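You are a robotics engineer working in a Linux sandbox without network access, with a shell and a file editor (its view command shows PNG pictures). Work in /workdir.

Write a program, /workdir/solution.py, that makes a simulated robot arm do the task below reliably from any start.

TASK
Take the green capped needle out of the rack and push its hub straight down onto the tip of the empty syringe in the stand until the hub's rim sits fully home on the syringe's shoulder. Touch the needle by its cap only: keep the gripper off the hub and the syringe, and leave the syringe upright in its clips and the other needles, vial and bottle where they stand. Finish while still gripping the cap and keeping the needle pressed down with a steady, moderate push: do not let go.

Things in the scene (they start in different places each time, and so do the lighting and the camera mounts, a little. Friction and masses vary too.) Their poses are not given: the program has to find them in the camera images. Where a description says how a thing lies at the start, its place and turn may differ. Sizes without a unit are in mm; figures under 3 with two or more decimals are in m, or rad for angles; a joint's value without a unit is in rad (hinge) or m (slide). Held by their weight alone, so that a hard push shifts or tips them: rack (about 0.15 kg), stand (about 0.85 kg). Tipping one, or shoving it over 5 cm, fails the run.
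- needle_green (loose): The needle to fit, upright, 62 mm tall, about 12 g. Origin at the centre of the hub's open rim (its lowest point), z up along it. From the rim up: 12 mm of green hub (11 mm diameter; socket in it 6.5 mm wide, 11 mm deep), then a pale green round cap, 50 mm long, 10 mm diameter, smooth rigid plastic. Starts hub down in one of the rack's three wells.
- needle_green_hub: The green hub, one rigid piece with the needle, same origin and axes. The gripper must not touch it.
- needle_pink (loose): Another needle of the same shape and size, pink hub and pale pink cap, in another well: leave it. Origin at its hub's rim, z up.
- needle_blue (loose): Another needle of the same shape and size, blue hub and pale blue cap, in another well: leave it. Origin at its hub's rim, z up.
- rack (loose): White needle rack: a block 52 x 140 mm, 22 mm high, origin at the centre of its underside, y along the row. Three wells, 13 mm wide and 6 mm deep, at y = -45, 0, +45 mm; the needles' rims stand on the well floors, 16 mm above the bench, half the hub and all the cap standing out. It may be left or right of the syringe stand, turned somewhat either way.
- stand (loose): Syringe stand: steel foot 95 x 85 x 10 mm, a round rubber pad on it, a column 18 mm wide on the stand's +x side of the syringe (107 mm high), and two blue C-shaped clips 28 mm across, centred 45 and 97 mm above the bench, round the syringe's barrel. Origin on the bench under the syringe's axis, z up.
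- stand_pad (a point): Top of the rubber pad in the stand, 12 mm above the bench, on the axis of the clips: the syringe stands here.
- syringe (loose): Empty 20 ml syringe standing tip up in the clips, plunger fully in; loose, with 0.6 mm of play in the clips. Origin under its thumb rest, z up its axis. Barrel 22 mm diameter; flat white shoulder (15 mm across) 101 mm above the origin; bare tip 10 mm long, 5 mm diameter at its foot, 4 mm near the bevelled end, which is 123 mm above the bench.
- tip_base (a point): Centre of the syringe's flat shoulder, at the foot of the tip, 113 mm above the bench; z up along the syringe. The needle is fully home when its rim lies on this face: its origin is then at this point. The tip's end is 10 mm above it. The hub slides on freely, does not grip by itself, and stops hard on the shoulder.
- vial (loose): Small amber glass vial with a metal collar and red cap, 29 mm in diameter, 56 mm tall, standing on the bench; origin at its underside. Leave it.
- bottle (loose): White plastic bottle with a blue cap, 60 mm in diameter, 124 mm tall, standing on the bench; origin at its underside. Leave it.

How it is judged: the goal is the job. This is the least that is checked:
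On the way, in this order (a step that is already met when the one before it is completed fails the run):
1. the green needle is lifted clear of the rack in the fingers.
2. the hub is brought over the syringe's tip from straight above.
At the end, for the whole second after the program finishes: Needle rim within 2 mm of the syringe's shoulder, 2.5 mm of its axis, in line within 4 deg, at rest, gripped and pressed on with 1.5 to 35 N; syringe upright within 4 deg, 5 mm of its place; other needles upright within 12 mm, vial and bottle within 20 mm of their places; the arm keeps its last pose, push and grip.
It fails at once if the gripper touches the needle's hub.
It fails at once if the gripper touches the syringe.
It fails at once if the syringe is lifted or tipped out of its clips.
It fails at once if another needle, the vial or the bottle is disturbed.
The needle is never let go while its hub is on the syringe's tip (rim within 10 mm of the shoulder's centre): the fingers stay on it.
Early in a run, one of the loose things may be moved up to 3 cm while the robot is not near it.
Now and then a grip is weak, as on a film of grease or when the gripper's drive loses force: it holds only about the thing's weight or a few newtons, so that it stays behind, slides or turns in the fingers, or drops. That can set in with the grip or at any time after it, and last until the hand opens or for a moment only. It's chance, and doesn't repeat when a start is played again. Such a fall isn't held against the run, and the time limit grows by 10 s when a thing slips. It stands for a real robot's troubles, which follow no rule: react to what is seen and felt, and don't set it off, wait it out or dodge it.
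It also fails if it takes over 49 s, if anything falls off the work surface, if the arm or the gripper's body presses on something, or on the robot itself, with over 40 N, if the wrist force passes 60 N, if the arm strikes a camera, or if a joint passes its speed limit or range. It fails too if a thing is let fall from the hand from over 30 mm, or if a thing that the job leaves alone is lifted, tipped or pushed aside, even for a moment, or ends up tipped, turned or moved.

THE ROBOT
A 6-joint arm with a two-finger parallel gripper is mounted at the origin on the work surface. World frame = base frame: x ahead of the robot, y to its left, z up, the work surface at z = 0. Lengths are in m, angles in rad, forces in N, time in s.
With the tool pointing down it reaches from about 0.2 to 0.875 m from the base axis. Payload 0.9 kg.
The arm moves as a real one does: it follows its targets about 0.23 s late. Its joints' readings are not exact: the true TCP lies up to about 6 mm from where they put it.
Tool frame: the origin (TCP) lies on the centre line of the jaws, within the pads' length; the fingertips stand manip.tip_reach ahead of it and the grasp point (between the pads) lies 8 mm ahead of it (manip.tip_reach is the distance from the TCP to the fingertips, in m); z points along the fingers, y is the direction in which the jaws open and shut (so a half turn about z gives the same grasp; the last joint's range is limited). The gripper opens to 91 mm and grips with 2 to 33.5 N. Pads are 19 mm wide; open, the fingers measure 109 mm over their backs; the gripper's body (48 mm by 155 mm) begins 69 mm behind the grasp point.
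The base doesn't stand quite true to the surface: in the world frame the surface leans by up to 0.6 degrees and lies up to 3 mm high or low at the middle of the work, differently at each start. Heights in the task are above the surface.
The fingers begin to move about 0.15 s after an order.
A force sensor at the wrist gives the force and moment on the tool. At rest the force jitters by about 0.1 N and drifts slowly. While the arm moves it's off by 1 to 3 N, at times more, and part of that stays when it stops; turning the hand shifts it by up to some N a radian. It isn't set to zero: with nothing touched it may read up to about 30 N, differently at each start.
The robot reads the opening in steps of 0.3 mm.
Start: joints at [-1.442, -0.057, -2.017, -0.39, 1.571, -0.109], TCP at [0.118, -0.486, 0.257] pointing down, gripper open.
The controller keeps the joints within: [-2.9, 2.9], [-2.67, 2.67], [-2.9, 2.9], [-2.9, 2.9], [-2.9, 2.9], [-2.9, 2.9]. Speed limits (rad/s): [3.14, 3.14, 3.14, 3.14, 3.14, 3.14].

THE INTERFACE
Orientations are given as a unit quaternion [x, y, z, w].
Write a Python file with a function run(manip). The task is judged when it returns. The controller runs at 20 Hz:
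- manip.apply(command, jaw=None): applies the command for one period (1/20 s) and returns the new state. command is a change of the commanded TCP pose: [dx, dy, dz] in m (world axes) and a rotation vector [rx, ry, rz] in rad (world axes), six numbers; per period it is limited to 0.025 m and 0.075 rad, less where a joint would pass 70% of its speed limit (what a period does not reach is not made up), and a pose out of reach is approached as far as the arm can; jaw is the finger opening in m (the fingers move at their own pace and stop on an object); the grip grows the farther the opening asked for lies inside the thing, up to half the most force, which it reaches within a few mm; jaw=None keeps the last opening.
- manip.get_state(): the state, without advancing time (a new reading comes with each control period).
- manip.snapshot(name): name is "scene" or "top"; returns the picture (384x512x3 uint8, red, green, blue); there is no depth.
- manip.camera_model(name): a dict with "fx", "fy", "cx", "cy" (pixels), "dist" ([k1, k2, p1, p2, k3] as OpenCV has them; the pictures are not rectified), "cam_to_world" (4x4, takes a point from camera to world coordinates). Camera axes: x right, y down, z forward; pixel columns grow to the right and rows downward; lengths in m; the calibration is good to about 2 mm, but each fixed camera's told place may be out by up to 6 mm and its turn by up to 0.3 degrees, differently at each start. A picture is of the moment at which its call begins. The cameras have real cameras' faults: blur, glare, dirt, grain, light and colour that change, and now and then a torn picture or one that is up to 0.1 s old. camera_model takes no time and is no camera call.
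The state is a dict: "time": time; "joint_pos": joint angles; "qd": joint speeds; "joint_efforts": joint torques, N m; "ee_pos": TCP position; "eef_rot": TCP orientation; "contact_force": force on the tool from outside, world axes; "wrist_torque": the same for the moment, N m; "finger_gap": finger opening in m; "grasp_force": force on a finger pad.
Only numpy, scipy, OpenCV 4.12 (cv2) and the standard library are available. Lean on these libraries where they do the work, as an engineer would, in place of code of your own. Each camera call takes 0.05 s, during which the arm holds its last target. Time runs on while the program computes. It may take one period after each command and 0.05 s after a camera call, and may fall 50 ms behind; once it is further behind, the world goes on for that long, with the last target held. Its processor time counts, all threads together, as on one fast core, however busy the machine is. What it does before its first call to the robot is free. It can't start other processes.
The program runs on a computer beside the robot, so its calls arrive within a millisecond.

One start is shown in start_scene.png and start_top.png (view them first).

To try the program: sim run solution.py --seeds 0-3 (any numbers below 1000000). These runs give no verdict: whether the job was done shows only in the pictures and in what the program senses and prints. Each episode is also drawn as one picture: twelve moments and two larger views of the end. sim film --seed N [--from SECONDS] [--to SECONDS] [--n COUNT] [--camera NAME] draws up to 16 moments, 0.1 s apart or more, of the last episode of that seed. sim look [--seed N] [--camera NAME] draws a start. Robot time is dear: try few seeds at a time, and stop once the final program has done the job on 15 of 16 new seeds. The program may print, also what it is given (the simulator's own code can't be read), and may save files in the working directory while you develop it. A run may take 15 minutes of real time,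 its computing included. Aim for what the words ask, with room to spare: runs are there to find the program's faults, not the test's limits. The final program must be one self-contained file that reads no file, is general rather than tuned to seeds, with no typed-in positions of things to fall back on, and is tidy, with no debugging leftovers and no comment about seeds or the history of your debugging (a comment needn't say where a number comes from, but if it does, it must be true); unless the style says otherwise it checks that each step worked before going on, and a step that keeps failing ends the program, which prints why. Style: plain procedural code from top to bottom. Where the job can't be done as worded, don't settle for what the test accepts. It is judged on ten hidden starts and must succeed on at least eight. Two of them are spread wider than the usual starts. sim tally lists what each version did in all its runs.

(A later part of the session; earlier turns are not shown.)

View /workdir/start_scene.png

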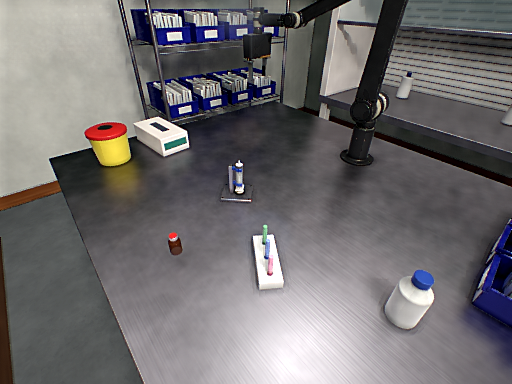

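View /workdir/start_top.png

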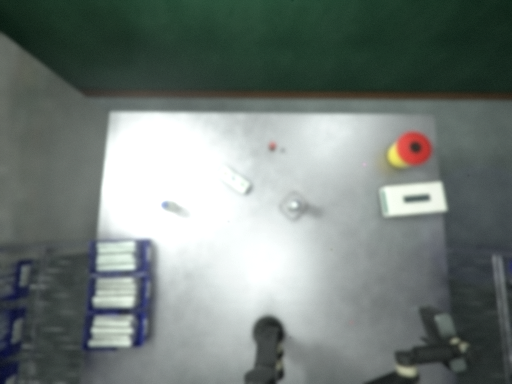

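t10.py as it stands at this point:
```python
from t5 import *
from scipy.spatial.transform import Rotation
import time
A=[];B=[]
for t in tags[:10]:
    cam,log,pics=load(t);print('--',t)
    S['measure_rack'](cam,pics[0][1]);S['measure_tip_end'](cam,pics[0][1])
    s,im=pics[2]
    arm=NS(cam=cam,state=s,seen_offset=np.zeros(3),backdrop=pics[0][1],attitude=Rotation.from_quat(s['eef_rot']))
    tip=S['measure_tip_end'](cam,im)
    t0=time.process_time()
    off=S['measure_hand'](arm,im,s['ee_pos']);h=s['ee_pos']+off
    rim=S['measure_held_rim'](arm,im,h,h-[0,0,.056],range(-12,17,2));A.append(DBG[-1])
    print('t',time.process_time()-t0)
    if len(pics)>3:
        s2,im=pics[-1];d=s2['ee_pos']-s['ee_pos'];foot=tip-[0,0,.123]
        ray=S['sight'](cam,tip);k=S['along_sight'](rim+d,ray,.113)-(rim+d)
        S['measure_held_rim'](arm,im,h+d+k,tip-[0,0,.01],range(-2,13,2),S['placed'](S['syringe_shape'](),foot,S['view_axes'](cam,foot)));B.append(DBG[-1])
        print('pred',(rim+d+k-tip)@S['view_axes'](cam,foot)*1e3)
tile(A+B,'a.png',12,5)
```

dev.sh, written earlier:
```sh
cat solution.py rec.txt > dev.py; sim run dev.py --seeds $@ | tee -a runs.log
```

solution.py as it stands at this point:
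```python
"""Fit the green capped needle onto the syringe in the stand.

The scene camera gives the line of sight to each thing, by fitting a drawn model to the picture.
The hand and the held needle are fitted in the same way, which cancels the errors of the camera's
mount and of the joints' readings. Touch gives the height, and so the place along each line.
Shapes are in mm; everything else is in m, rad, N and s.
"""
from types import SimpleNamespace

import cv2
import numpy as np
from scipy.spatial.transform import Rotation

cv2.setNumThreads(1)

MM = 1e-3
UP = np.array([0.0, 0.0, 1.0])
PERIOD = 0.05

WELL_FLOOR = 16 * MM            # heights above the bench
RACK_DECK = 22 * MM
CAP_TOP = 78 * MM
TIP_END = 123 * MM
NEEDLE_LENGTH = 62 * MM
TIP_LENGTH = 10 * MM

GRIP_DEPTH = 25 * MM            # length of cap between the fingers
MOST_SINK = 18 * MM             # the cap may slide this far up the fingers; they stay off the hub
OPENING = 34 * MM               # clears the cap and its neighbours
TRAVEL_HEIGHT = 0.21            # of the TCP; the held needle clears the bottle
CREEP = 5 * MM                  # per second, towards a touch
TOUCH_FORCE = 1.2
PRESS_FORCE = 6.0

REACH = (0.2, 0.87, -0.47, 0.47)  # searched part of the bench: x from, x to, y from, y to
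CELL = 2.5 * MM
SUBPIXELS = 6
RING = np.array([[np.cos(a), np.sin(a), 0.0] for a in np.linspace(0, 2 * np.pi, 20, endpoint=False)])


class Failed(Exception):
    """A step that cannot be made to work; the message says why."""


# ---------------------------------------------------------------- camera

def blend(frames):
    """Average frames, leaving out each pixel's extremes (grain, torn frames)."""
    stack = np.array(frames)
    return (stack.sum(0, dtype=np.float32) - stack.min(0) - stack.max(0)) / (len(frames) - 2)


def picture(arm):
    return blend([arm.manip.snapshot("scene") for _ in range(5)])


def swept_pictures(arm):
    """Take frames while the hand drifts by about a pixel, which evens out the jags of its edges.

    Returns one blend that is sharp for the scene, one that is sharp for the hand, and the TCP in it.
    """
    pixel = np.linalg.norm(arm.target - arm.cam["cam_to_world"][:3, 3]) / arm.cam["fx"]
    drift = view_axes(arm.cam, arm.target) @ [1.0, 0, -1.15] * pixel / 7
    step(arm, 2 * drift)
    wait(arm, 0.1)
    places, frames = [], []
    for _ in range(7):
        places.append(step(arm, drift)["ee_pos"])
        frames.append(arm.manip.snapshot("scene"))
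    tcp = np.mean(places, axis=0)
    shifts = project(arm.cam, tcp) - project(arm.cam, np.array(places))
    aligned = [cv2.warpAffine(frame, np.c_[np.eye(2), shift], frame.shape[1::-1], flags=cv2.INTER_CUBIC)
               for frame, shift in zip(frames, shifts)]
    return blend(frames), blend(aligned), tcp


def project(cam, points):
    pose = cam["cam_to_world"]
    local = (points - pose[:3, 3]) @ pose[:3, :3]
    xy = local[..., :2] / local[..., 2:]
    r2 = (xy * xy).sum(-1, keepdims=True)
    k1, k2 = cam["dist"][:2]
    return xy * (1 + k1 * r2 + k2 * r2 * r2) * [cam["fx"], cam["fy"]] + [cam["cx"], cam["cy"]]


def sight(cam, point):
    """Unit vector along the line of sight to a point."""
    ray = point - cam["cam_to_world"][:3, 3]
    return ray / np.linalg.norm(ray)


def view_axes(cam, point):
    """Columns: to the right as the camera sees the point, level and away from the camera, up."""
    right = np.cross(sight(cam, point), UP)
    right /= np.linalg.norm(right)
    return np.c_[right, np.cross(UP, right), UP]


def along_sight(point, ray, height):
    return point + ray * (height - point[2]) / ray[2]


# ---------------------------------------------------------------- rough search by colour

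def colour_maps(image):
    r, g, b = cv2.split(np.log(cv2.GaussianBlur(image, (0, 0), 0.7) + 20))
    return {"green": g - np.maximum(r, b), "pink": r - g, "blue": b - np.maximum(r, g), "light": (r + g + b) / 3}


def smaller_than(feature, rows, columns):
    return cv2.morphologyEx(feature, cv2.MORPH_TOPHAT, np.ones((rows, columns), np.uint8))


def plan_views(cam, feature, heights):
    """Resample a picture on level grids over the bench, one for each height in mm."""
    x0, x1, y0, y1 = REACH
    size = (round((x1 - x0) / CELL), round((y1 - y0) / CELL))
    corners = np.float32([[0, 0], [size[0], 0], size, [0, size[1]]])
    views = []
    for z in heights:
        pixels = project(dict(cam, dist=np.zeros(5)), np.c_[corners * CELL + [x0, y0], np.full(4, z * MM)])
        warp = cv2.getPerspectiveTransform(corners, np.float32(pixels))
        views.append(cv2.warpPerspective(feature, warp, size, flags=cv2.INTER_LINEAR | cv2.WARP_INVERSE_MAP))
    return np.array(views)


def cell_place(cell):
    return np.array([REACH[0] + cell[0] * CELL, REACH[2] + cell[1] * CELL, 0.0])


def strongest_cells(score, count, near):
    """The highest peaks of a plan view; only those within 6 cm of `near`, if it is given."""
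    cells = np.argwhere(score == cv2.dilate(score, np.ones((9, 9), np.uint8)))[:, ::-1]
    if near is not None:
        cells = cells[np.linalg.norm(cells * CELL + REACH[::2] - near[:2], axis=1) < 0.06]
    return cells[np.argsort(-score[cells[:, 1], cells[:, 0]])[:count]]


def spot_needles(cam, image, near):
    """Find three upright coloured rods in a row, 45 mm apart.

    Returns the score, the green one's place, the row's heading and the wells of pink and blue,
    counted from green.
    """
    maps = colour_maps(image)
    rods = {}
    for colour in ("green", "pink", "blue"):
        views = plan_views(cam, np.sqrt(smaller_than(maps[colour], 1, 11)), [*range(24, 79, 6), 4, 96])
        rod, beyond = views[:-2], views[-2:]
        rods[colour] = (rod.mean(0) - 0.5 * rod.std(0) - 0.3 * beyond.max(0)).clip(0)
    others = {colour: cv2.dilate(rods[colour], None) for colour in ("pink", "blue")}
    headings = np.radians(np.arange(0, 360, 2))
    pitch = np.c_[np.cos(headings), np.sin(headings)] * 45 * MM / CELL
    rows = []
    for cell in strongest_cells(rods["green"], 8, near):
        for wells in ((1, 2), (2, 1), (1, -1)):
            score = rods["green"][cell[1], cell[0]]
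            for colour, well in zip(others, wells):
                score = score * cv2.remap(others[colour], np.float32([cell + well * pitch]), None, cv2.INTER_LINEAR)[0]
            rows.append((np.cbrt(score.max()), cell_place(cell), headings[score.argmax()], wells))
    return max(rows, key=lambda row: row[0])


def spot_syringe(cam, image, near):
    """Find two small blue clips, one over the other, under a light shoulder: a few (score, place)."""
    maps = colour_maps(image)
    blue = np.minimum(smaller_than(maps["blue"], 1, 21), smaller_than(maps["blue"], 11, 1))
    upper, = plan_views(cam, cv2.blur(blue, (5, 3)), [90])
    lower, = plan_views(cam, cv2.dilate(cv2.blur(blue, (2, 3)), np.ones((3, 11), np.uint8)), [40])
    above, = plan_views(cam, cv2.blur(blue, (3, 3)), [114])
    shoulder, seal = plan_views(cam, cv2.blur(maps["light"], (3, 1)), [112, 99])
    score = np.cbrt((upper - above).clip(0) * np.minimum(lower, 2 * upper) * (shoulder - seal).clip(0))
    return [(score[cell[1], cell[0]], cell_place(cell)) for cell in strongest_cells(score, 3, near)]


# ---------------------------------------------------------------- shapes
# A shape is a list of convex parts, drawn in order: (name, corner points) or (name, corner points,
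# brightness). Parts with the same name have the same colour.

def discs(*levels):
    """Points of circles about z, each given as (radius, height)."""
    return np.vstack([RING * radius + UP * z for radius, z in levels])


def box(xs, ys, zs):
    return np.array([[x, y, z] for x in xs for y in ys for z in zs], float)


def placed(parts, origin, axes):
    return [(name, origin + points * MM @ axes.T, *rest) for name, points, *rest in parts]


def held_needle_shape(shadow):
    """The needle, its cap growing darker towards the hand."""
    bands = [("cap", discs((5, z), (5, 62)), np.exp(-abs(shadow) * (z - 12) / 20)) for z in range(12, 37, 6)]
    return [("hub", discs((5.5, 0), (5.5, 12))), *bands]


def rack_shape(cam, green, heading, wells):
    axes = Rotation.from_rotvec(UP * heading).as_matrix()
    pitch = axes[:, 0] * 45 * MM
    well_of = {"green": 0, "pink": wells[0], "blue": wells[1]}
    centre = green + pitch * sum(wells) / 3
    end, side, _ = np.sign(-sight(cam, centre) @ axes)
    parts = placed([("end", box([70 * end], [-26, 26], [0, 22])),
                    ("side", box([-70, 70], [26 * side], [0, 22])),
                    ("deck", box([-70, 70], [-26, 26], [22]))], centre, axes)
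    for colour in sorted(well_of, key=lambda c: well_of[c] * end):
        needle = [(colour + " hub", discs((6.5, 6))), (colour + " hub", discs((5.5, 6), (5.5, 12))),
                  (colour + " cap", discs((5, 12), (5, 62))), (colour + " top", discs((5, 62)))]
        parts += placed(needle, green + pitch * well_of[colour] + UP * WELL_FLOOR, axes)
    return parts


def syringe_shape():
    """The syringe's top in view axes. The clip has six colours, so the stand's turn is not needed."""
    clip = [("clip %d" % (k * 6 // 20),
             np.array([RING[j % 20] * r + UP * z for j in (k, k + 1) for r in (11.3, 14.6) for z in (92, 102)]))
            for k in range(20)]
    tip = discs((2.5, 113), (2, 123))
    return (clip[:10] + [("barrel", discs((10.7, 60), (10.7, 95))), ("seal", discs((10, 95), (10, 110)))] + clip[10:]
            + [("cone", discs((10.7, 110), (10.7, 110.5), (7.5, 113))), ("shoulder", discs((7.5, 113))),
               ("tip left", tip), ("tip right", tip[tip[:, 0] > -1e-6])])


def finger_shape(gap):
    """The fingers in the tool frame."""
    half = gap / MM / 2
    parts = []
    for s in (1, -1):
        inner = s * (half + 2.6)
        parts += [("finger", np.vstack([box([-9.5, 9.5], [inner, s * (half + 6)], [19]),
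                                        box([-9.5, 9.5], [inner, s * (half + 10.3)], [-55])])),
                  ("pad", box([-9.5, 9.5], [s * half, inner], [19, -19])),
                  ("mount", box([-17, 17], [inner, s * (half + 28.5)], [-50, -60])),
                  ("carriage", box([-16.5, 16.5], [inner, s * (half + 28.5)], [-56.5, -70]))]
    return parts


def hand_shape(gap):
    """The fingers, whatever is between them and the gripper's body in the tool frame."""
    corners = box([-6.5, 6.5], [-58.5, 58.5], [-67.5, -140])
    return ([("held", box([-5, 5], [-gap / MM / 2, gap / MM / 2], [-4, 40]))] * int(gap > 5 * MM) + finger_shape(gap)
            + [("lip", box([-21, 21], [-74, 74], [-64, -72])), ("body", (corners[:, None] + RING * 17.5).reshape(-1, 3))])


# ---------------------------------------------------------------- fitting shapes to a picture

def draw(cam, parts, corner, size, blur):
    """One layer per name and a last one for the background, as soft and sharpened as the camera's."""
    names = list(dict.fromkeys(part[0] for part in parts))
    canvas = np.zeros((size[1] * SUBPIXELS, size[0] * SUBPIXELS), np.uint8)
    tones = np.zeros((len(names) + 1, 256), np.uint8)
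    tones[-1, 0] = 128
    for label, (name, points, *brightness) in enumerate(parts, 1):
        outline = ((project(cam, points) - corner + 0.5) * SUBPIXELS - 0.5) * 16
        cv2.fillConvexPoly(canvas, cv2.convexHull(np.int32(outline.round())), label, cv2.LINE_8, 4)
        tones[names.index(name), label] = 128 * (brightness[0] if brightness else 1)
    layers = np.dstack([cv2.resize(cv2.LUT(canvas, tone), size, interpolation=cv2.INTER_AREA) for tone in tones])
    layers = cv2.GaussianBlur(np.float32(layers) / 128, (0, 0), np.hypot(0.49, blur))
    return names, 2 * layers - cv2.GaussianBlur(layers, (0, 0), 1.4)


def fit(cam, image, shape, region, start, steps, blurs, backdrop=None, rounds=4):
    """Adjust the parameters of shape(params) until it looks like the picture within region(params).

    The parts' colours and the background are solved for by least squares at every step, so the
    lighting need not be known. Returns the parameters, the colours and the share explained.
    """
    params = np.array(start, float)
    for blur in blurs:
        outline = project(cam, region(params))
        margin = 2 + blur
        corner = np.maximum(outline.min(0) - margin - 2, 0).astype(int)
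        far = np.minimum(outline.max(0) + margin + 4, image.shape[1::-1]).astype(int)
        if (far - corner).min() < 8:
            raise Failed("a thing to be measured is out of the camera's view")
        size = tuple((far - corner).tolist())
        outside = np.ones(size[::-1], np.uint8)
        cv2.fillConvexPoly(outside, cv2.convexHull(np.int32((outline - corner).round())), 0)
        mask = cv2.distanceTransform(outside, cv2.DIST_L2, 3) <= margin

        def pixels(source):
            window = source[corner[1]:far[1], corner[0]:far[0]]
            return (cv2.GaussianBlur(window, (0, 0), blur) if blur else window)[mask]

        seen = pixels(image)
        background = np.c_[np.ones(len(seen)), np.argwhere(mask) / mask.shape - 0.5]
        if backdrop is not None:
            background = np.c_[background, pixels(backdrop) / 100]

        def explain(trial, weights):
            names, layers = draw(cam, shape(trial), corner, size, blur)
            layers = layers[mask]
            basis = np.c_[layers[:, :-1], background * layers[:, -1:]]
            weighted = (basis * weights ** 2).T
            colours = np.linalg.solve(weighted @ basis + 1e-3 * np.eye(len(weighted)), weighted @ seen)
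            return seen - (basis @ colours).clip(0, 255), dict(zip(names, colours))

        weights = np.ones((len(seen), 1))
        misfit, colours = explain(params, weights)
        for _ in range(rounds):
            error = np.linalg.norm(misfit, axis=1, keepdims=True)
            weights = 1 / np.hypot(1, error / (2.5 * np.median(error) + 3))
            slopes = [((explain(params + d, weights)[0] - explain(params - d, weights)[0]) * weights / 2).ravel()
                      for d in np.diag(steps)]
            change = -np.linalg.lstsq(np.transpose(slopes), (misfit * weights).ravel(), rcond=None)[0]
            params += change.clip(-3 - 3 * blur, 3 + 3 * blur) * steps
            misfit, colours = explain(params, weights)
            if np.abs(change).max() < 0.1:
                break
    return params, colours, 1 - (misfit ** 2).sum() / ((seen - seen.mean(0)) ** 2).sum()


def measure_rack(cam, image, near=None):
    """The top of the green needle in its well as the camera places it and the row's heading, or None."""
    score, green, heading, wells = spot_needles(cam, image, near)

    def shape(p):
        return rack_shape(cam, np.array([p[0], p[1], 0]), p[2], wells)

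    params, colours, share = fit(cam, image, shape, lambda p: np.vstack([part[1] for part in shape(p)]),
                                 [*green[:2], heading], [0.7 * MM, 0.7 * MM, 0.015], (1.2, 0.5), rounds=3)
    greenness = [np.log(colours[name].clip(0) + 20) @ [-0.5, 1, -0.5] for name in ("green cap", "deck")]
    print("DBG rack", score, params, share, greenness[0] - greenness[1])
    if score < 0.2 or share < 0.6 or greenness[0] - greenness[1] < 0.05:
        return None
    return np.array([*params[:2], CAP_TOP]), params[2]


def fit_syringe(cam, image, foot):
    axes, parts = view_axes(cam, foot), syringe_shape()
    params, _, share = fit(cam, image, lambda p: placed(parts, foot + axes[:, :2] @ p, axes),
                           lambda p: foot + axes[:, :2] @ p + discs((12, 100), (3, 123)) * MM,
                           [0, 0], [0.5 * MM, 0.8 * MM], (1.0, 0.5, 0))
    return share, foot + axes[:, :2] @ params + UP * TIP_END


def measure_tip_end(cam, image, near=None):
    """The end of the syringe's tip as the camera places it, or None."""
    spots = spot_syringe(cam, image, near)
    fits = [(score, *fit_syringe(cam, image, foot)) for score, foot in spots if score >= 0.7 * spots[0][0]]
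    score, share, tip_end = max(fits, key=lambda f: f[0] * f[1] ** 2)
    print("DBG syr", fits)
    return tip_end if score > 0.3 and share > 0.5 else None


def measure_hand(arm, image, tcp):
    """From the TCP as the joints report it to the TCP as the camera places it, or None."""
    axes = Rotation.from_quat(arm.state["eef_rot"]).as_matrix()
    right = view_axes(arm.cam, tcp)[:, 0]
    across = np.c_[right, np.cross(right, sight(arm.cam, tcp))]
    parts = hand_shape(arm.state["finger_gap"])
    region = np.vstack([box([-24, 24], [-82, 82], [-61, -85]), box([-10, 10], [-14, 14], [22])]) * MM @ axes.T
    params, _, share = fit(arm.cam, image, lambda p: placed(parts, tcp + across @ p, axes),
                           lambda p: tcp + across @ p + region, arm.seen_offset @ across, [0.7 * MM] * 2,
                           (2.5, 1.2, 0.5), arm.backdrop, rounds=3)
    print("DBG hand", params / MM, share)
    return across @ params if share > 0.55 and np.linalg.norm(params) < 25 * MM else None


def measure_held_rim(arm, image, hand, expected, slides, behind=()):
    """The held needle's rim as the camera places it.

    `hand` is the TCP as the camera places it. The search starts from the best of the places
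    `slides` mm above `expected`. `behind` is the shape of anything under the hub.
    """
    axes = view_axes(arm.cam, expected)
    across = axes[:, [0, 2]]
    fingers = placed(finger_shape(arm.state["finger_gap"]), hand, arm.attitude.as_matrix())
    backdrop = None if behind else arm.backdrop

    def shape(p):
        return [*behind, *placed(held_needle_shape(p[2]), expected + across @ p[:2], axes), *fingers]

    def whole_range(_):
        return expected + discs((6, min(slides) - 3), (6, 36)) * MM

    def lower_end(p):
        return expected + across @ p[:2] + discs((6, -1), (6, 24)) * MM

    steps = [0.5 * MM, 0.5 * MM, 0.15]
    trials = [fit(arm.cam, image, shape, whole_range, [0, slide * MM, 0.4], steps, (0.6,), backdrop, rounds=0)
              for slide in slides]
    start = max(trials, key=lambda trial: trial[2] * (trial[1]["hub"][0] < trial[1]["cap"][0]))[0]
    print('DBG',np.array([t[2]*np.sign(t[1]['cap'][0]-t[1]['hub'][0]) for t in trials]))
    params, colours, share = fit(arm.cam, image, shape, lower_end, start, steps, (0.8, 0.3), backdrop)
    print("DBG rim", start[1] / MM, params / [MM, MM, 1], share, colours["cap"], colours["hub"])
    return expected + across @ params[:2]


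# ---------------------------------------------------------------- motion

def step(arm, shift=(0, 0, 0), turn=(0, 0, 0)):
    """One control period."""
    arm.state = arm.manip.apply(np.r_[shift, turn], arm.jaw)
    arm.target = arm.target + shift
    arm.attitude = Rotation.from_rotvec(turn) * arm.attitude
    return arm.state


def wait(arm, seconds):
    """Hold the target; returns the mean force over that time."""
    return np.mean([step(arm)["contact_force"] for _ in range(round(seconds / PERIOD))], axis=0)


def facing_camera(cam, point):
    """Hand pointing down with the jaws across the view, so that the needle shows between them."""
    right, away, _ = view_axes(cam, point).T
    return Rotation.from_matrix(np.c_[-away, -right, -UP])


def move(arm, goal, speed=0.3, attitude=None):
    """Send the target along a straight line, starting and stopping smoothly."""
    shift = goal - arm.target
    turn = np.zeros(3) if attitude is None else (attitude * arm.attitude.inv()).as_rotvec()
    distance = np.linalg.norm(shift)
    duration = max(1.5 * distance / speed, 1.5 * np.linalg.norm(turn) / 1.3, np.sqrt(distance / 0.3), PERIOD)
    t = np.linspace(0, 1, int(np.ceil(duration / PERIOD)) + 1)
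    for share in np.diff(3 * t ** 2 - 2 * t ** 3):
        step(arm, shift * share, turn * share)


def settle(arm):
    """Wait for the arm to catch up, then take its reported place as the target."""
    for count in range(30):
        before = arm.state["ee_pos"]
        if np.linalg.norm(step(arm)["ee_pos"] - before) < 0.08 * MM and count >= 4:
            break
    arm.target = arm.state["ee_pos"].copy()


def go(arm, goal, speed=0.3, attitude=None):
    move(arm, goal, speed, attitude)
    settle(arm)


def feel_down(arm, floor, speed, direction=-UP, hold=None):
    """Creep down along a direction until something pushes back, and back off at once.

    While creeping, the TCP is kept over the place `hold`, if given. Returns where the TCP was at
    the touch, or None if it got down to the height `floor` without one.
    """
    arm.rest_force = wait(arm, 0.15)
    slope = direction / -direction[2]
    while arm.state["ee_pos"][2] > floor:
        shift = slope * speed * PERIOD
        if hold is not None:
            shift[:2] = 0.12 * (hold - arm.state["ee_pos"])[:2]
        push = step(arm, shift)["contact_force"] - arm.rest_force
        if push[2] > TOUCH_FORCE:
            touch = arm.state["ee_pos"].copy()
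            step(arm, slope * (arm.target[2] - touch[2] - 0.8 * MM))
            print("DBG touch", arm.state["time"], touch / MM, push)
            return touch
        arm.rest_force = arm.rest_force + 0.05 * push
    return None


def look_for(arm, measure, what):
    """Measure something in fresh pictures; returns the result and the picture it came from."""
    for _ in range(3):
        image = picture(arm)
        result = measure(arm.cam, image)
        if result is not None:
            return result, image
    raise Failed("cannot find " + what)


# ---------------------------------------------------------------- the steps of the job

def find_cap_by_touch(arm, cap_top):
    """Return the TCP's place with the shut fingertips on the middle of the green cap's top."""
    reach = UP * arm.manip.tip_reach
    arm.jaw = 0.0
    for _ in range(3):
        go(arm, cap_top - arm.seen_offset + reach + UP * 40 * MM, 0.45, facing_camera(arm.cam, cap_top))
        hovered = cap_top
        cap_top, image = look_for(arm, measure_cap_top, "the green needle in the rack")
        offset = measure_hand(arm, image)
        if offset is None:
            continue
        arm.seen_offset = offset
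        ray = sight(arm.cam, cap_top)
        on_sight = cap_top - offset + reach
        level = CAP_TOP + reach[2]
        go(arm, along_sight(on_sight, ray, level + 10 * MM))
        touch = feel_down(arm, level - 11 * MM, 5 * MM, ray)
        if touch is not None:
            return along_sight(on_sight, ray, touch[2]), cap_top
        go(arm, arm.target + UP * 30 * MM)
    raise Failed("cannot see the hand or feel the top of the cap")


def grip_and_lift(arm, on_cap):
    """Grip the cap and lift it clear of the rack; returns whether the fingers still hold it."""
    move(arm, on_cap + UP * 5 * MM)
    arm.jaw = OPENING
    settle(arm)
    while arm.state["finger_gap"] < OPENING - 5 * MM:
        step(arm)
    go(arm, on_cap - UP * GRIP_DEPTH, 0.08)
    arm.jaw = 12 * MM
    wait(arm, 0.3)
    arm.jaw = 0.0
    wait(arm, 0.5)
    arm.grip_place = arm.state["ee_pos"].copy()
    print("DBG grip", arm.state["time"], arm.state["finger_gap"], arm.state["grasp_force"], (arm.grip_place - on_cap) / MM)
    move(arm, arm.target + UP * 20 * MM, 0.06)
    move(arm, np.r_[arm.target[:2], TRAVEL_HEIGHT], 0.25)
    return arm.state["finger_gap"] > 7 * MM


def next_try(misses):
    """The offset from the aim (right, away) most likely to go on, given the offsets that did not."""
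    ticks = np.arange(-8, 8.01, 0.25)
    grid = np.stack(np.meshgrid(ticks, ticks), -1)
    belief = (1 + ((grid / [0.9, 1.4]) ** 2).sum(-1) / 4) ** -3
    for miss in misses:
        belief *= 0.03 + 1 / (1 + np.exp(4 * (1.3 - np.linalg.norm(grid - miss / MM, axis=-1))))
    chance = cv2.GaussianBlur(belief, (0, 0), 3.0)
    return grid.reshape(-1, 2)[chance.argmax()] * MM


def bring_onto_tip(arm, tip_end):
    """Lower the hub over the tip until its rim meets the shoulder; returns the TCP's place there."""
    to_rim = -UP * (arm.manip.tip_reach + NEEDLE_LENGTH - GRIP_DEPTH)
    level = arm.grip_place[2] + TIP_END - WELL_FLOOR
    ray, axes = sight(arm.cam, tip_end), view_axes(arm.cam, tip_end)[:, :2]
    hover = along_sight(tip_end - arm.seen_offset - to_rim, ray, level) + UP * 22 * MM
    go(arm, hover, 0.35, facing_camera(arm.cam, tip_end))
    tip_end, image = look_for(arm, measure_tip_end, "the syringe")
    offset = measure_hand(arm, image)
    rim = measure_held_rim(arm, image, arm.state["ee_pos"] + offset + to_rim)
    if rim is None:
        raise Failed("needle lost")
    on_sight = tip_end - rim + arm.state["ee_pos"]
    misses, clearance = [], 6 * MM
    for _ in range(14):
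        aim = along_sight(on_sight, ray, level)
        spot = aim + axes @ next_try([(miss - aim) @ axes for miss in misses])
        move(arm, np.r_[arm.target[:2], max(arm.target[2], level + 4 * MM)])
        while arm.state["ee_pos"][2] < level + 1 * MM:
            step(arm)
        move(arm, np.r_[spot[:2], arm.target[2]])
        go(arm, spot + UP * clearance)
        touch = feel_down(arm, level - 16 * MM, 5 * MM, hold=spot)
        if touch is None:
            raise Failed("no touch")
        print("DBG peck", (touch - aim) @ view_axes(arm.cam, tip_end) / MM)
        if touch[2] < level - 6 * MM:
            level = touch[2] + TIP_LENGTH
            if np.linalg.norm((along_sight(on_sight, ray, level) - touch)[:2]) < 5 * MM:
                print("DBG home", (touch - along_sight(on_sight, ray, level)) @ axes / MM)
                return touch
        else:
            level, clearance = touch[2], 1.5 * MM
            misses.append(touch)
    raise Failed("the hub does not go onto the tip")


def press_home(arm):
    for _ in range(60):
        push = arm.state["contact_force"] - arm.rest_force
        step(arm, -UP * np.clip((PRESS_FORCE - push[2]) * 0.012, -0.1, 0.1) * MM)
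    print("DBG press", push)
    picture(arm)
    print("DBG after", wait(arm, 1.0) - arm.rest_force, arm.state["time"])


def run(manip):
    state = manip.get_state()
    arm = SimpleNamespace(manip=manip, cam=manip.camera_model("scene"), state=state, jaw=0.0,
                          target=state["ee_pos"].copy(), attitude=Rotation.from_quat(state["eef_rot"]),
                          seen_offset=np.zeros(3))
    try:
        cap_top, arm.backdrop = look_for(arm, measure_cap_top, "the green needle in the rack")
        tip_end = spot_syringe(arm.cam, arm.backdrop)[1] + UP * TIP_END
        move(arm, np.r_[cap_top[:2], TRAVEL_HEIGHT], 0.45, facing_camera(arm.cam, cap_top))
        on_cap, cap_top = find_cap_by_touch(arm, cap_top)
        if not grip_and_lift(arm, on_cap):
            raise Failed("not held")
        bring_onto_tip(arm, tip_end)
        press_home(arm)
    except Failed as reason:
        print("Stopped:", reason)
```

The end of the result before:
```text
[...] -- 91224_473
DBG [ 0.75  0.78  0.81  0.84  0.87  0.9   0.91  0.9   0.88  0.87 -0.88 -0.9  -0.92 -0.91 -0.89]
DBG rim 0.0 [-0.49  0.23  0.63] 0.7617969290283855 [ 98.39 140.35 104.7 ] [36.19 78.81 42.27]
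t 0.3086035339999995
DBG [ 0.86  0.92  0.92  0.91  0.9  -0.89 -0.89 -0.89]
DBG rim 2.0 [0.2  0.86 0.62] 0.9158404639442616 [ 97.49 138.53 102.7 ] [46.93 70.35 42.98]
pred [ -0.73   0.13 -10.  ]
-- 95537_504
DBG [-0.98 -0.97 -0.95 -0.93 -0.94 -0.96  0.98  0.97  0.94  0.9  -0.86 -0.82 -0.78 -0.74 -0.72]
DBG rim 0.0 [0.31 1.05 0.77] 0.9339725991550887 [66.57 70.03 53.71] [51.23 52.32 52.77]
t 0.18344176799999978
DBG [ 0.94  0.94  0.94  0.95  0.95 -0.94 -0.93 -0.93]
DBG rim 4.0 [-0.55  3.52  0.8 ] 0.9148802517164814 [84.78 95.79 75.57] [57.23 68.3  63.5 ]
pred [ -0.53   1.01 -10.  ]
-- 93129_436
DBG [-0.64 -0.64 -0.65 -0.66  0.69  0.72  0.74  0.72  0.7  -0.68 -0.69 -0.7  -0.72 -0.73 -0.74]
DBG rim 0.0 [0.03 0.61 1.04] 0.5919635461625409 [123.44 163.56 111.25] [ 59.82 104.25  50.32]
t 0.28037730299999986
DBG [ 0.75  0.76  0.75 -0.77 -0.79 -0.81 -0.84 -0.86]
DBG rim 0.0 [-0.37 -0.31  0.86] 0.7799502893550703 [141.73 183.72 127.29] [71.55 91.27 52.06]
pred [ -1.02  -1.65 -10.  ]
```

```bash
cd /workdir; python3 - <<'E'
s=open('solution.py').read()
def sub(a,b):
    global s
    assert s.count(a)==1,a
    s=s.replace(a,b)
sub("backdrop=None, rounds=4):","backdrop=None, rounds=4, light=1.0):")
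sub("""    lighting need not be known. Returns""","""    lighting need not be known. `light` is how much brightness counts beside hue. Returns""")
sub("    params = np.array(start, float)\n","    params = np.array(start, float)\n    metric = np.eye(3) - (1 - light) / 3\n")
sub("return seen - (basis @ colours).clip(0, 255), dict","return (seen - (basis @ colours).clip(0, 255)) @ metric, dict")
sub("/ ((seen - seen.mean(0)) ** 2).sum()","/ (((seen - seen.mean(0)) @ metric) ** 2).sum()")
sub("backdrop, rounds=0)","backdrop, rounds=0, light=0.25)")
sub("(0.8, 0.3), backdrop)","(0.8, 0.3), backdrop, light=LL)")
sub("MM = 1e-3\n","MM = 1e-3\nLL=0.5\n")
open('solution.py','w').write(s)
E
python3 t10.py | grep -v 'rack\|syr\|hand\|^t'; sed -i 's/^LL=.*/LL=0.25/' solution.py;  python3 t10.py | grep 'pred'
```

```text
-- 92044_474
DBG [ 0.65  0.66  0.66  0.68  0.72  0.75  0.76  0.73  0.68 -0.64 -0.61 -0.6  -0.59 -0.55 -0.51]
DBG rim 0.0 [ 1.29 -0.04  0.83] 0.657210048237185 [155.87 221.13 161.08] [ 59.76 124.65  64.29]
DBG [ 0.81  0.86  0.86  0.87  0.86  0.86 -0.87 -0.88]
DBG rim 4.0 [-0.21  2.57  0.69] 0.8534569040358371 [168.25 235.34 178.31] [ 71.87 131.41  74.25]
pred [ -0.9    1.77 -10.  ]
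-- 92724_455
DBG [-0.74 -0.74 -0.74 -0.73 -0.75  0.78  0.8   0.8  -0.77 -0.74 -0.71 -0.68 -0.67 -0.65 -0.64]
DBG rim 0.0 [0.29 0.72 1.09] 0.7301232662377296 [47.2  89.53 59.72] [22.62 46.42 22.81]
DBG [-0.79  0.8  -0.79 -0.8  -0.81 -0.82 -0.82 -0.82]
DBG rim 0.0 [-1.13 -0.69  0.61] 0.8261732463497031 [42.38 79.11 53.4 ] [31.39 41.88 29.38]
pred [ -0.65  -2.06 -10.  ]
-- 93873_505
DBG [ 0.75  0.78  0.8   0.81  0.83  0.87  0.91  0.94  0.92  0.88  0.84  0.8   0.78 -0.76 -0.74]
DBG rim 2.0 [0.62 2.04 0.12] 0.9108946304857442 [157.77 231.84 164.43] [ 67.85 144.62  71.69]
DBG [ 0.84  0.9   0.92  0.9   0.89  0.88  0.89 -0.89]
DBG rim 2.0 [-0.48  1.85  0.38] 0.903923594249588 [156.76 228.74 159.58] [ 69.22 142.39  74.65]
pred [ -0.65   0.72 -10.  ]
-- 93367_449
DBG [ 0.62  0.62  0.64  0.69  0.79  0.87  0.89  0.82  0.73  0.64  0.6  -0.59 -0.59 -0.56 -0.53]
DBG rim 0.0 [-0.14 -0.68  0.22] 0.9188969993386954 [213.06 253.08 224.8 ] [ 85.06 176.94  93.36]
DBG [ 0.8   0.87  0.87  0.86  0.84  0.83  0.86 -0.88]
DBG rim 2.0 [-0.29  0.89  0.21] 0.8385318367496829 [187.66 247.43 201.44] [ 88.75 150.7   85.64]
pred [ -0.47  -0.11 -10.  ]
-- 93953_259
DBG [-0.79 -0.79 -0.78  0.79  0.81  0.83  0.83  0.82  0.79  0.76 -0.73 -0.72 -0.7  -0.69 -0.67]
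DBG rim 0.0 [ 0.77 -0.18  0.43] 0.4181533594324982 [44.71 72.47 51.42] [16.64 42.65 21.64]
-- 92677_490
DBG [-0.7  -0.73 -0.75 -0.77 -0.77 -0.76 -0.76  0.78  0.8   0.82  0.8   0.78 -0.75 -0.74 -0.73]
DBG rim 6.0 [-0.05  6.5   1.19] 0.5944724312623316 [118.93 162.1  117.11] [63.55 96.29 54.59]
DBG [-0.78  0.82  0.82 -0.84 -0.85 -0.86 -0.86 -0.86]
DBG rim 2.0 [-0.01  0.86  1.21] 0.8429644123043173 [110.55 148.36 106.45] [56.59 84.05 55.17]
pred [  0.75  -0.81 -10.  ]
-- 92579_476
DBG [-0.69 -0.7  -0.71 -0.71 -0.73  0.76  0.79  0.81  0.81  0.78  0.75  0.73  0.7  -0.69 -0.67]
DBG rim 2.0 [0.28 2.16 0.5 ] 0.5268658043647136 [64.43 88.42 58.27] [25.55 34.39 22.6 ]
DBG [ 0.82  0.83  0.83  0.85 -0.85 -0.85 -0.86 -0.86]
DBG rim 4.0 [-0.19  3.69  0.58] 0.7456926806135598 [ 75.36 100.6   72.69] [56.47 68.62 46.44]
pred [ -0.17  -0.11 -10.  ]
-- 91224_473
DBG [ 0.82  0.83  0.83  0.84  0.87  0.9   0.92  0.9   0.86  0.82 -0.79 -0.78 -0.77 -0.75 -0.72]
DBG rim 0.0 [-0.32  0.26  0.64] 0.7893433165283277 [ 98.93 141.33 105.56] [36.59 78.34 42.59]
DBG [ 0.85  0.9   0.9   0.9   0.89 -0.89 -0.88 -0.88]
DBG rim 2.0 [0.14 0.99 0.63] 0.9049306858016039 [ 97.5  138.71 102.83] [46.45 70.3  43.19]
pred [ -0.56   0.15 -10.  ]
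-- 95537_504
DBG [-0.94 -0.94 -0.92 -0.91 -0.91 -0.93  0.95  0.95  0.92  0.88 -0.83 -0.79 -0.76 -0.72 -0.7 ]
DBG rim 0.0 [0.3  1.06 0.81] 0.9257194792079508 [68.72 72.41 56.07] [51.59 53.17 53.49]
DBG [ 0.9   0.91  0.91  0.91  0.91 -0.91 -0.9  -0.89]
DBG rim 4.0 [-0.62  2.8   0.78] 0.9094549415400722 [88.17 99.25 79.84] [56.77 67.66 63.78]
pred [ -0.54   1.03 -10.  ]
-- 93129_436
DBG [-0.67 -0.66 -0.65 -0.66  0.69  0.73  0.75  0.73  0.69 -0.65 -0.63 -0.61 -0.61 -0.6  -0.59]
DBG rim 0.0 [0.59 0.54 1.  ] 0.5889237360019852 [125.6  169.44 113.83] [ 58.05 104.19  49.71]
DBG [ 0.73  0.74  0.74 -0.76 -0.78 -0.79 -0.81 -0.83]
DBG rim 0.0 [-0.18 -0.27  0.83] 0.7721382133820422 [140.65 183.2  126.91] [70.34 90.19 51.66]
pred [ -0.46  -1.75 -10.  ]
pred [ -1.     0.87 -10.  ]
pred [ -0.5   -1.96 -10.  ]
pred [ -0.77   0.65 -10.  ]
pred [ -0.54   0.18 -10.  ]
pred [  1.39  -0.64 -10.  ]
pred [ -0.02   0.17 -10.  ]
pred [ -0.38   0.1  -10.  ]
pred [ -0.51   0.9  -10.  ]
pred [  0.05  -2.01 -10.  ]
```

```bash
cd /workdir; python3 - <<'E'
s=open('solution.py').read()
def sub(a,b):
    global s
    assert s.count(a)==1,a
    s=s.replace(a,b)
def between(a,b,new):
    global s
    i=s.index(a);j=s.index(b,i) if b else len(s)
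    s=s[:i]+new+s[j:]
sub("LL=0.25\n","");sub("light=LL","light=0.5")
between("    start = max(trials","    params, colours, share = fit(arm.cam, image, shape, lower_end",'''    start, _, _ = max(trials, key=lambda trial: trial[2] * (trial[1]["hub"][0] < trial[1]["cap"][0]))
''')
sub("""    `slides` mm above `expected`. `behind` is the shape of anything under the hub.""","""    `slides` mm above `expected`; the hub must come out darker than the cap. `behind` is the shape of
    anything under the hub.""")
sub("from scipy.spatial.transform import Rotation\n","from scipy.spatial.transform import Rotation\nfrom scipy.special import expit\n")
between('def move(','def settle','''def move(arm, goal, speed=0.3, attitude=None, push=1.8):
    """Send the target to a goal, with at most this speed and acceleration, in an arc round the base."""
    start, shift = arm.target, goal - arm.target
    turn = np.zeros(3) if attitude is None else (attitude * arm.attitude.inv()).as_rotvec()
    distance = np.linalg.norm(shift)
    duration = max(1.5 * distance / speed, 1.5 * np.linalg.norm(turn) / 1.3, np.sqrt(6 * distance / push), PERIOD)
    middle = (start + goal) / 2 * [1, 1, 0]
    bow = middle * ((np.hypot(*start[:2]) + np.hypot(*goal[:2])) / 2 / np.linalg.norm(middle) - 1)
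    t = np.linspace(0, 1, int(np.ceil(duration / PERIOD)) + 1)
    done = 3 * t ** 2 - 2 * t ** 3
    for along, outward in zip(np.diff(done), np.diff(4 * done * (1 - done))):
        step(arm, shift * along + bow * outward, turn * along)


'''.replace('push=1.8','acceleration=1.8').replace('/ push)','/ acceleration)').replace("1.3, np.sqrt","1.3,\n                   np.sqrt"))
between('def go(',None,'''def go(arm, goal, speed=0.3, attitude=None, acceleration=1.8):
    move(arm, goal, speed, attitude, acceleration)
    settle(arm)


def rise(arm, height, acceleration=0.6):
    """Go straight up to a height, if below it, until the arm is nearly there."""
    move(arm, np.r_[arm.target[:2], max(height, arm.target[2])], 0.2, acceleration=acceleration)
    for _ in range(20):
        if arm.state["ee_pos"][2] > height - 2.5 * MM:
            break
        step(arm)


def feel_down(arm, floor, direction=-UP, over=None, speed=CREEP, threshold=TOUCH_FORCE):
    """Creep down along a direction until something pushes back, and ease off at once.

    While creeping, the TCP is kept over the place `over`, if given. Returns where the TCP stopped
    and whether it felt a touch before getting down to the height `floor`.
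    """
    arm.rest_force = wait(arm, 0.15)
    slope = direction / -direction[2]
    while True:
        shift = slope * speed * PERIOD
        if over is not None:
            shift[:2] = 0.12 * (over - arm.state["ee_pos"])[:2]
        push = step(arm, shift)["contact_force"] - arm.rest_force
        place = arm.state["ee_pos"].copy()
        felt = push[2] > threshold
        if felt or place[2] < floor or arm.target[2] < floor - 6 * MM:
            step(arm, slope * (arm.target[2] - place[2] - 0.8 * MM))
            print("DBG touch", arm.state["time"], place / MM, push)
            return place, felt
        arm.rest_force = arm.rest_force + 0.02 * push


def holding(arm):
    return arm.state["finger_gap"] > 6 * MM


# ---------------------------------------------------------------- taking the needle

def first_look(arm):
    """Locate the needle and the syringe, and keep the picture as the scene without the hand."""
    for _ in range(4):
        arm.backdrop = picture(arm)
        rack, arm.tip_end = measure_rack(arm.cam, arm.backdrop), measure_tip_end(arm.cam, arm.backdrop)
        if rack is not None and arm.tip_end is not None:
            arm.cap_top, arm.row_heading = rack
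            return
    raise Failed("cannot find " + ("the green needle" if rack is None else "the syringe"))


def find_cap(arm):
    """Touch the top of the green cap with the shut fingertips; returns the TCP's place there.

    The fingertips come down the camera's line of sight, so they meet the cap at its middle.
    """
    reach = UP * arm.manip.tip_reach
    level = CAP_TOP + reach[2]
    arm.jaw = 0.0
    move(arm, np.r_[arm.cap_top[:2], TRAVEL_HEIGHT], 0.5, facing_camera(arm.cam, arm.cap_top))
    for _ in range(3):
        go(arm, arm.cap_top - arm.seen_offset + reach + UP * 42 * MM)
        scene, hand, tcp = swept_pictures(arm)
        rack, offset = measure_rack(arm.cam, scene, arm.cap_top), measure_hand(arm, hand, tcp)
        if rack is None or offset is None:
            trouble = "cannot see " + ("the green needle in its well" if rack is None else "the hand")
            continue
        (arm.cap_top, arm.row_heading), arm.seen_offset = rack, offset
        ray = sight(arm.cam, arm.cap_top)
        on_sight = arm.cap_top - offset + reach
        go(arm, along_sight(on_sight, ray, level + 12 * MM))
        touch, felt = feel_down(arm, level - 11 * MM, ray)
        rise(arm, touch[2] + 5 * MM if felt else level + 30 * MM)
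        if felt:
            return along_sight(on_sight, ray, touch[2])
        trouble = "cannot feel the top of the cap"
    raise Failed(trouble)


def take_needle(arm, grip_place):
    """Grip the standing needle with the TCP at this place and lift it; try again if it stays behind."""
    for _ in range(3):
        arm.jaw = OPENING
        wait(arm, 0.45)
        move(arm, np.r_[grip_place[:2], arm.target[2]])
        go(arm, grip_place, 0.1)
        arm.jaw = 12 * MM
        wait(arm, 0.3)
        arm.jaw = 0.0
        wait(arm, 0.45)
        print("DBG grip", arm.state["time"], arm.state["finger_gap"], arm.state["grasp_force"])
        if not holding(arm):
            raise Failed("the needle is not standing where it was")
        rise(arm, grip_place[2] + GRIP_DEPTH + 20 * MM, acceleration=0.3)
        wait(arm, 0.2)
        if holding(arm):
            rise(arm, TRAVEL_HEIGHT)
            return
        print("The needle stayed behind.")
    raise Failed("the needle keeps slipping out of the fingers")


def grip_afresh(arm):
    """Stand the needle on the rack beside its well, let go, and take it again."""
    beside = np.array([-np.sin(arm.row_heading), np.cos(arm.row_heading), 0]) * 16 * MM
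    grip_place = arm.well_grip + beside * -np.sign(beside @ arm.well_grip) + UP * (RACK_DECK - WELL_FLOOR)
    rise(arm, TRAVEL_HEIGHT)
    move(arm, np.r_[grip_place[:2], TRAVEL_HEIGHT], 0.4, facing_camera(arm.cam, arm.cap_top), acceleration=1.0)
    go(arm, grip_place + UP * GRIP_DEPTH, acceleration=1.0)
    if not holding(arm):
        raise Failed("the needle fell out of the fingers")
    feel_down(arm, grip_place[2] - MOST_SINK, over=grip_place, speed=3 * CREEP, threshold=2 * TOUCH_FORCE)
    arm.jaw = 12 * MM
    wait(arm, 0.4)
    take_needle(arm, grip_place)


# ---------------------------------------------------------------- fitting it

def look_over_syringe(arm, level):
    """Hover over the tip and look.

    Returns a place for the TCP that puts the rim on the line of sight to the tip's end, or None if
    the needle has shifted in the fingers.
    """
    to_rim = -UP * (arm.manip.tip_reach + NEEDLE_LENGTH - GRIP_DEPTH)
    for _ in range(3):
        hover = along_sight(arm.tip_end - arm.seen_offset - to_rim, sight(arm.cam, arm.tip_end), level) + UP * 30 * MM
        rise(arm, hover[2])
        go(arm, hover, 0.35, facing_camera(arm.cam, arm.tip_end), acceleration=1.0)
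        scene, hand, tcp = swept_pictures(arm)
        if not holding(arm):
            raise Failed("the needle fell out of the fingers")
        tip_end, offset = measure_tip_end(arm.cam, scene, arm.tip_end), measure_hand(arm, hand, tcp)
        if tip_end is None or offset is None:
            continue
        moved = np.linalg.norm(tip_end - arm.tip_end)
        arm.tip_end, arm.seen_offset = tip_end, offset
        if moved > 12 * MM:
            continue
        rim = measure_held_rim(arm, hand, tcp + offset, tcp + offset + to_rim, range(-20, 19, 2))
        if np.linalg.norm(rim - (tcp + offset + to_rim)) > 6.5 * MM:
            return None
        return tip_end - rim + tcp
    raise Failed("cannot see the syringe and the hand over it")


def guesses_of_tip(arm, on_sight, level):
    """A cloud of TCP places, one of which puts the rim's centre on the tip's end."""
    random = np.random.default_rng(0)
    count = 60000
    ray = sight(arm.cam, arm.tip_end)
    higher = (3.2 * MM * random.standard_normal((count, 1))).clip(-9 * MM, 9 * MM)
    aside = random.standard_t(4, (count, 2)) * [0.8 * MM, 1.2 * MM] @ view_axes(arm.cam, arm.tip_end)[:, :2].T
    return along_sight(on_sight, ray, level) + higher * ray / ray[2] + aside


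def weigh_touch(guesses, place, felt):
    """How well each guess explains where a descent ended: with the hub on the tip, and otherwise."""
    aside = np.linalg.norm((guesses - place)[:, :2], axis=1) / MM
    depth = (guesses[:, 2] - place[2]) / MM
    goes_on, meets_end = expit((1.6 - aside) / 0.25), expit((7.3 - aside) / 0.4)

    def stops_at(expected):
        return np.exp(-0.5 * ((depth - expected) / 0.5) ** 2) if felt else expit((expected - depth) / 0.5)

    beside_tip = np.interp(aside, [13, 16.5, 17], [10, 13, 21])
    missed = meets_end * stops_at(0) + (1 - meets_end) * stops_at(beside_tip) + 1e-3
    return goes_on * stops_at(TIP_LENGTH / MM), (1 - goes_on) * missed


def likeliest_spot(guesses, weights):
    """The level place with most of the weight within the socket's play."""
    centre = np.average(guesses[:, :2], axis=0, weights=weights)
    edges = np.arange(-12, 12.01, 0.25) * MM
    density = np.histogram2d(*(guesses[:, :2] - centre).T, [edges, edges], weights=weights)[0]
    cell = np.unravel_index(cv2.GaussianBlur(density, (0, 0), 3.5).argmax(), density.shape)
    return np.r_[centre + edges[list(cell)] + 0.125 * MM, 0]


def lower_onto_tip(arm, on_sight, level, descents):
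    """Lower the hub straight down, trying elsewhere after each miss; returns whether it met the shoulder.

    `descents` holds where the earlier ones with this grip ended, and is added to.
    """
    guesses = guesses_of_tip(arm, on_sight, level)
    weights = np.ones(len(guesses))
    for place, felt in descents:
        weights *= sum(weigh_touch(guesses, place, felt))
    for _ in range(5):
        spot = likeliest_spot(guesses, weights)
        lowest, highest = np.quantile(guesses[:, 2], [0.01, 0.99], weights=weights, method="inverted_cdf")
        rise(arm, highest + 4 * MM)
        move(arm, spot + UP * arm.target[2])
        go(arm, spot + UP * (highest + 0.7 * MM))
        place, felt = feel_down(arm, max(lowest - TIP_LENGTH - 2 * MM, level - MOST_SINK), over=spot)
        on_tip, missed = weigh_touch(guesses, place, felt)
        print("DBG peck", (place - along_sight(on_sight, sight(arm.cam, arm.tip_end), place[2] + TIP_LENGTH * (weights @ on_tip > weights @ missed))) @ view_axes(arm.cam, arm.tip_end) / MM, (place[2] - level) / MM, weights @ on_tip / (weights @ (on_tip + missed)))
        if felt and weights @ on_tip > weights @ missed:
            return True
        descents.append((place, felt))
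        weights *= on_tip + missed
        if not felt:
            break
    return False


def height_over_shoulder(arm):
    """How far the rim is seen to be above the syringe's shoulder."""
    foot, shoulder = arm.tip_end - UP * TIP_END, arm.tip_end - UP * TIP_LENGTH
    syringe = [("white" if name in ("cone", "shoulder") else name, points)
               for name, points in syringe_shape() if not name.startswith("tip")]
    rim = measure_held_rim(arm, picture(arm), arm.state["ee_pos"] + arm.seen_offset, shoulder, range(-2, 17, 2),
                           placed(syringe, foot, view_axes(arm.cam, foot)))
    return (rim - shoulder)[2]


def press(arm):
    """Build up the push, giving way sideways; returns whether it holds with the arm still."""
    floor = arm.state["ee_pos"][2] - 3 * MM
    for _ in range(2):
        for _ in range(60):
            push = arm.state["contact_force"] - arm.rest_force
            if push[2] > PRESS_FORCE or arm.state["ee_pos"][2] < floor:
                break
            step(arm, np.r_[0.01 * push[:2], -0.03 - 0.012 * (PRESS_FORCE - push[2])] * MM)
        wait(arm, 0.4)
        early, late = (wait(arm, 0.4)[2] - arm.rest_force[2] for _ in range(2))
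        print("DBG press", arm.state["time"], push, early, late)
        if late > 0.5 * PRESS_FORCE and late > 0.9 * early:
            return True
    return False


def lift_off_tip(arm):
    """Draw the hub off the tip, but never the fingers off the needle; returns whether it came."""
    start = arm.target.copy()
    go(arm, start + UP * 14 * MM, acceleration=0.1)
    if height_over_shoulder(arm) > 6 * MM:
        return True
    go(arm, start + UP * 13 * MM)
    feel_down(arm, start[2], over=start)
    return False


def fit_needle(arm, level):
    """Put the held needle on the syringe and press; returns False if it needs gripping afresh.

    `level` is the TCP's expected height with the rim at the tip's end.
    """
    descents = []
    for _ in range(4):
        on_sight = look_over_syringe(arm, level)
        if on_sight is None:
            return False
        if lower_onto_tip(arm, on_sight, level, descents):
            steady = press(arm)
            if steady and height_over_shoulder(arm) < 6 * MM:
                return True
        elif descents[-1][1]:
            continue
        else:
            steady = True
        if not lift_off_tip(arm):
            if press(arm):
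                return True
            raise Failed("the grip is too weak to press the needle or to lift it off; still holding it")
        if not steady:
            return False
    raise Failed("the hub does not go onto the tip")


def run(manip):
    state = manip.get_state()
    arm = SimpleNamespace(manip=manip, cam=manip.camera_model("scene"), state=state, jaw=0.0,
                          target=state["ee_pos"].copy(), attitude=Rotation.from_quat(state["eef_rot"]),
                          seen_offset=np.zeros(3))
    try:
        first_look(arm)
        arm.well_grip = find_cap(arm) - UP * GRIP_DEPTH
        take_needle(arm, arm.well_grip)
        level = arm.well_grip[2] + TIP_END - WELL_FLOOR
        for _ in range(3):
            if fit_needle(arm, level):
                print("The needle is home and pressed on with %.1f N." % (arm.state["contact_force"] - arm.rest_force)[2])
                return
            print("The needle slid in the fingers.")
            grip_afresh(arm)
        raise Failed("the needle keeps sliding in the fingers")
    except Failed as reason:
        print("Stopped:", reason)
''')
open('solution.py','w').write(s)
r=open('rec.txt').read()
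r=r.replace("_picture = picture\n","_picture = picture\n_swept = swept_pictures\n").replace("global picture","global picture, swept_pictures")
r=r.replace("    try: _run","""    def swept_pictures(arm):
        a, b, tcp = _swept(arm); pics.append((dict(manip.get_state(), ee_pos=tcp, still=a.astype(np.float16)), b)); return a, b, tcp
    try: _run""")
open('rec.txt','w').write(r)
E
sh dev.sh 4-7 | grep -v drawn
```

```text
seed 4: ran (30.17 s, 0.62 s of it while the program computed)
  peaks (forces smoothed over 0.04 s; joint_speed as a share of its limit): {'wrist_N': 6.21, 'joint_speed': 0.3}
  printed:
    DBG rack 0.5463948 [0.613 0.164 4.33 ] 0.8812322383452718 0.17363854118729183
    DBG syr [(np.float32(0.90413916), np.float64(0.8815526285013029), array([ 0.561, -0.287,  0.123]))]
    DBG rack 0.530078 [0.613 0.164 4.333] 0.8423717975664591 0.15547232899890195
    DBG hand [-1.478  3.847] 0.9832381113529519
    DBG touch 8.025 [620.249 172.96  102.904] [0.127 0.633 1.238]
    DBG grip 10.875 0.009599 16.727061867713928
    DBG syr [(np.float32(0.88785505), np.float64(0.8703897187533576), array([ 0.561, -0.287,  0.123]))]
    DBG hand [-0.146  1.538] 0.9410115776952449
    DBG rim 0.0 [0.249 0.96  0.354] 0.5952299467305774 [42.617 73.315 52.975] [19.515 43.627 23.511]
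    DBG touch 20.325 [ 569.246 -270.802  185.46 ] [-0.165  0.275  1.514]
    DBG peck [-0.398  1.46   0.   ] 0.5558293710117013 9.413420656364749e-21
    DBG touch 24.825 [ 570.699 -268.297  175.744] [0.115 0.087 1.905]
    DBG peck [ -0.592  -0.823 -10.   ] -9.159961499882046 0.9884271716207111
    DBG press 28.525 [-0.189  0.405  6.095] 6.188044571677592 6.255706913835413
    DBG rim 0.0 [-0.687 -0.254  0.499] 0.6649782027318507 [55.582 89.788 65.757] [15.66  31.561 24.525]
    The needle is home and pressed on with 6.2 N.
    TAG 93953_541
seed 5: ran (30.17 s, 0.67 s of it while the program computed)
  peaks (forces smoothed over 0.04 s; joint_speed as a share of its limit): {'wrist_N': 6.35, 'joint_speed': 0.33}
  printed:
    DBG rack 0.52388626 [ 0.413 -0.208  1.419] 0.9267310845558033 0.2605806992513853
    DBG syr [(np.float32(0.96105695), np.float64(0.8462032278879781), array([0.498, 0.28 , 0.123]))]
    DBG rack 0.53586465 [ 0.413 -0.208  1.425] 0.9288973901293127 0.26392807385809336
    DBG hand [-3.451  4.572] 0.8503446442517344
    DBG touch 9.5083 [ 416.19  -199.639   96.443] [-0.199  0.326  1.623]
    DBG grip 12.3583 0.009268 16.749459207057953
    DBG syr [(np.float32(0.9706426), np.float64(0.8380950306038504), array([0.498, 0.28 , 0.123]))]
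    DBG hand [-4.438 -0.409] 0.944642009973683
    DBG rim 4.0 [-1.003  4.238  0.893] 0.6261703000971892 [ 99.651 131.499  91.885] [59.879 85.534 50.451]
    DBG touch 20.9 [499.825 286.664 182.94 ] [-0.315 -0.124  1.257]
    DBG peck [-0.073  4.982  0.   ] 4.496186298028726 3.072433031263057e-39
    DBG touch 25.0 [504.48  288.639 173.235] [0.23  0.008 1.301]
    DBG peck [  0.087   0.266 -10.   ] -5.208655188898015 0.9957924657651058
    DBG press 28.55 [-0.407 -1.064  6.029] 6.206448637702242 6.172819569332017
    DBG rim -2.0 [0.406 1.974 1.107] 0.8487330735130114 [100.428 139.742  99.737] [65.196 89.23  61.883]
    The needle is home and pressed on with 6.1 N.
    TAG 92677_540
seed 6: ran (32.12 s, 0.78 s of it while the program computed)
  peaks (forces smoothed over 0.04 s; joint_speed as a share of its limit): {'wrist_N': 6.56, 'joint_speed': 0.36}
  printed:
    DBG rack 0.53421944 [0.493 0.275 4.668] 0.9076590005091456 0.09649552648847459
    DBG syr [(np.float32(0.9847913), np.float64(0.9066554391717073), array([ 0.571, -0.107,  0.123]))]
    DBG rack 0.5261414 [0.493 0.275 4.667] 0.8987025849914203 0.08816018177451657
    DBG hand [-2.961 -0.041] 0.9851562852357774
    DBG touch 7.8833 [498.52  280.402 103.378] [0.286 0.079 1.515]
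    DBG grip 10.6833 0.009599 16.746707260608673
    DBG syr [(np.float32(0.9498944), np.float64(0.899773327548378), array([ 0.571, -0.107,  0.123]))]
    DBG hand [-4.065  0.416] 0.9355100847318311
    DBG rim 2.0 [-0.1    1.411  0.391] 0.650919127483944 [59.206 79.819 53.641] [32.23  48.611 29.292]
    DBG touch 20.5417 [574.672 -93.674 183.854] [-0.285  0.316  1.589]
    DBG peck [-0.165 -2.684  0.   ] -1.5244708956016484 6.494389832711462e-08
    DBG touch 26.7917 [573.109 -96.451 174.071] [0.101 0.076 1.331]
    DBG peck [ -0.323   0.855 -10.   ] -11.307626131789261 0.9857722292432743
    DBG press 30.4917 [-0.827 -0.051  6.077] 6.220852410470803 6.306133870361611
    DBG rim 0.0 [-1.197  0.176  0.449] 0.7024558846400902 [72.403 95.452 67.376] [38.582 47.462 27.388]
    The needle is home and pressed on with 6.3 N.
    TAG 92579_577
seed 7: ran (30.5 s, 0.8 s of it while the program computed)
  peaks (forces smoothed over 0.04 s; joint_speed as a share of its limit): {'wrist_N': 5.86, 'joint_speed': 0.33}
  printed:
    DBG rack 0.64135987 [ 0.66  -0.137  4.707] 0.9164530609582873 0.2904271092088915
    DBG syr [(np.float32(0.77595264), np.float64(0.9541923173570197), array([0.608, 0.244, 0.123]))]
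    DBG rack 0.63703513 [ 0.66  -0.137  4.707] 0.9145822674558225 0.2859350680505228
    DBG hand [2.931 0.58 ] 0.9676262299984496
    DBG touch 8.8333 [ 665.959 -132.723  101.101] [-0.135 -0.351  1.263]
    DBG grip 11.7833 0.009599 16.729862987995148
    DBG syr [(np.float32(0.7754106), np.float64(0.9514559770800805), array([0.608, 0.244, 0.123]))]
    DBG hand [-1.169  1.407] 0.8736117736160245
    DBG rim 0.0 [-0.361  0.068  0.636] 0.8092275938590321 [ 98.2   140.983 104.967] [36.787 77.487 41.204]
    DBG touch 20.6917 [612.301 247.565 185.313] [-0.158  0.038  1.321]
    DBG peck [-0.555  2.11   0.   ] 2.212119244718702 2.302289389609487e-19
    DBG touch 24.8417 [614.455 249.68  175.682] [-0.129 -0.206  1.473]
    DBG peck [  0.042  -0.497 -10.   ] -7.419491790775501 0.9927307146362062
    DBG press 28.8917 [-0.362 -0.136  6.087] 6.1419326760856 6.13558909923043
    DBG rim 0.0 [0.393 0.185 0.64 ] 0.9155395235259294 [101.927 145.494 108.47 ] [50.214 71.635 45.059]
    The needle is home and pressed on with 6.1 N.
    TAG 91224_544
4 run
```

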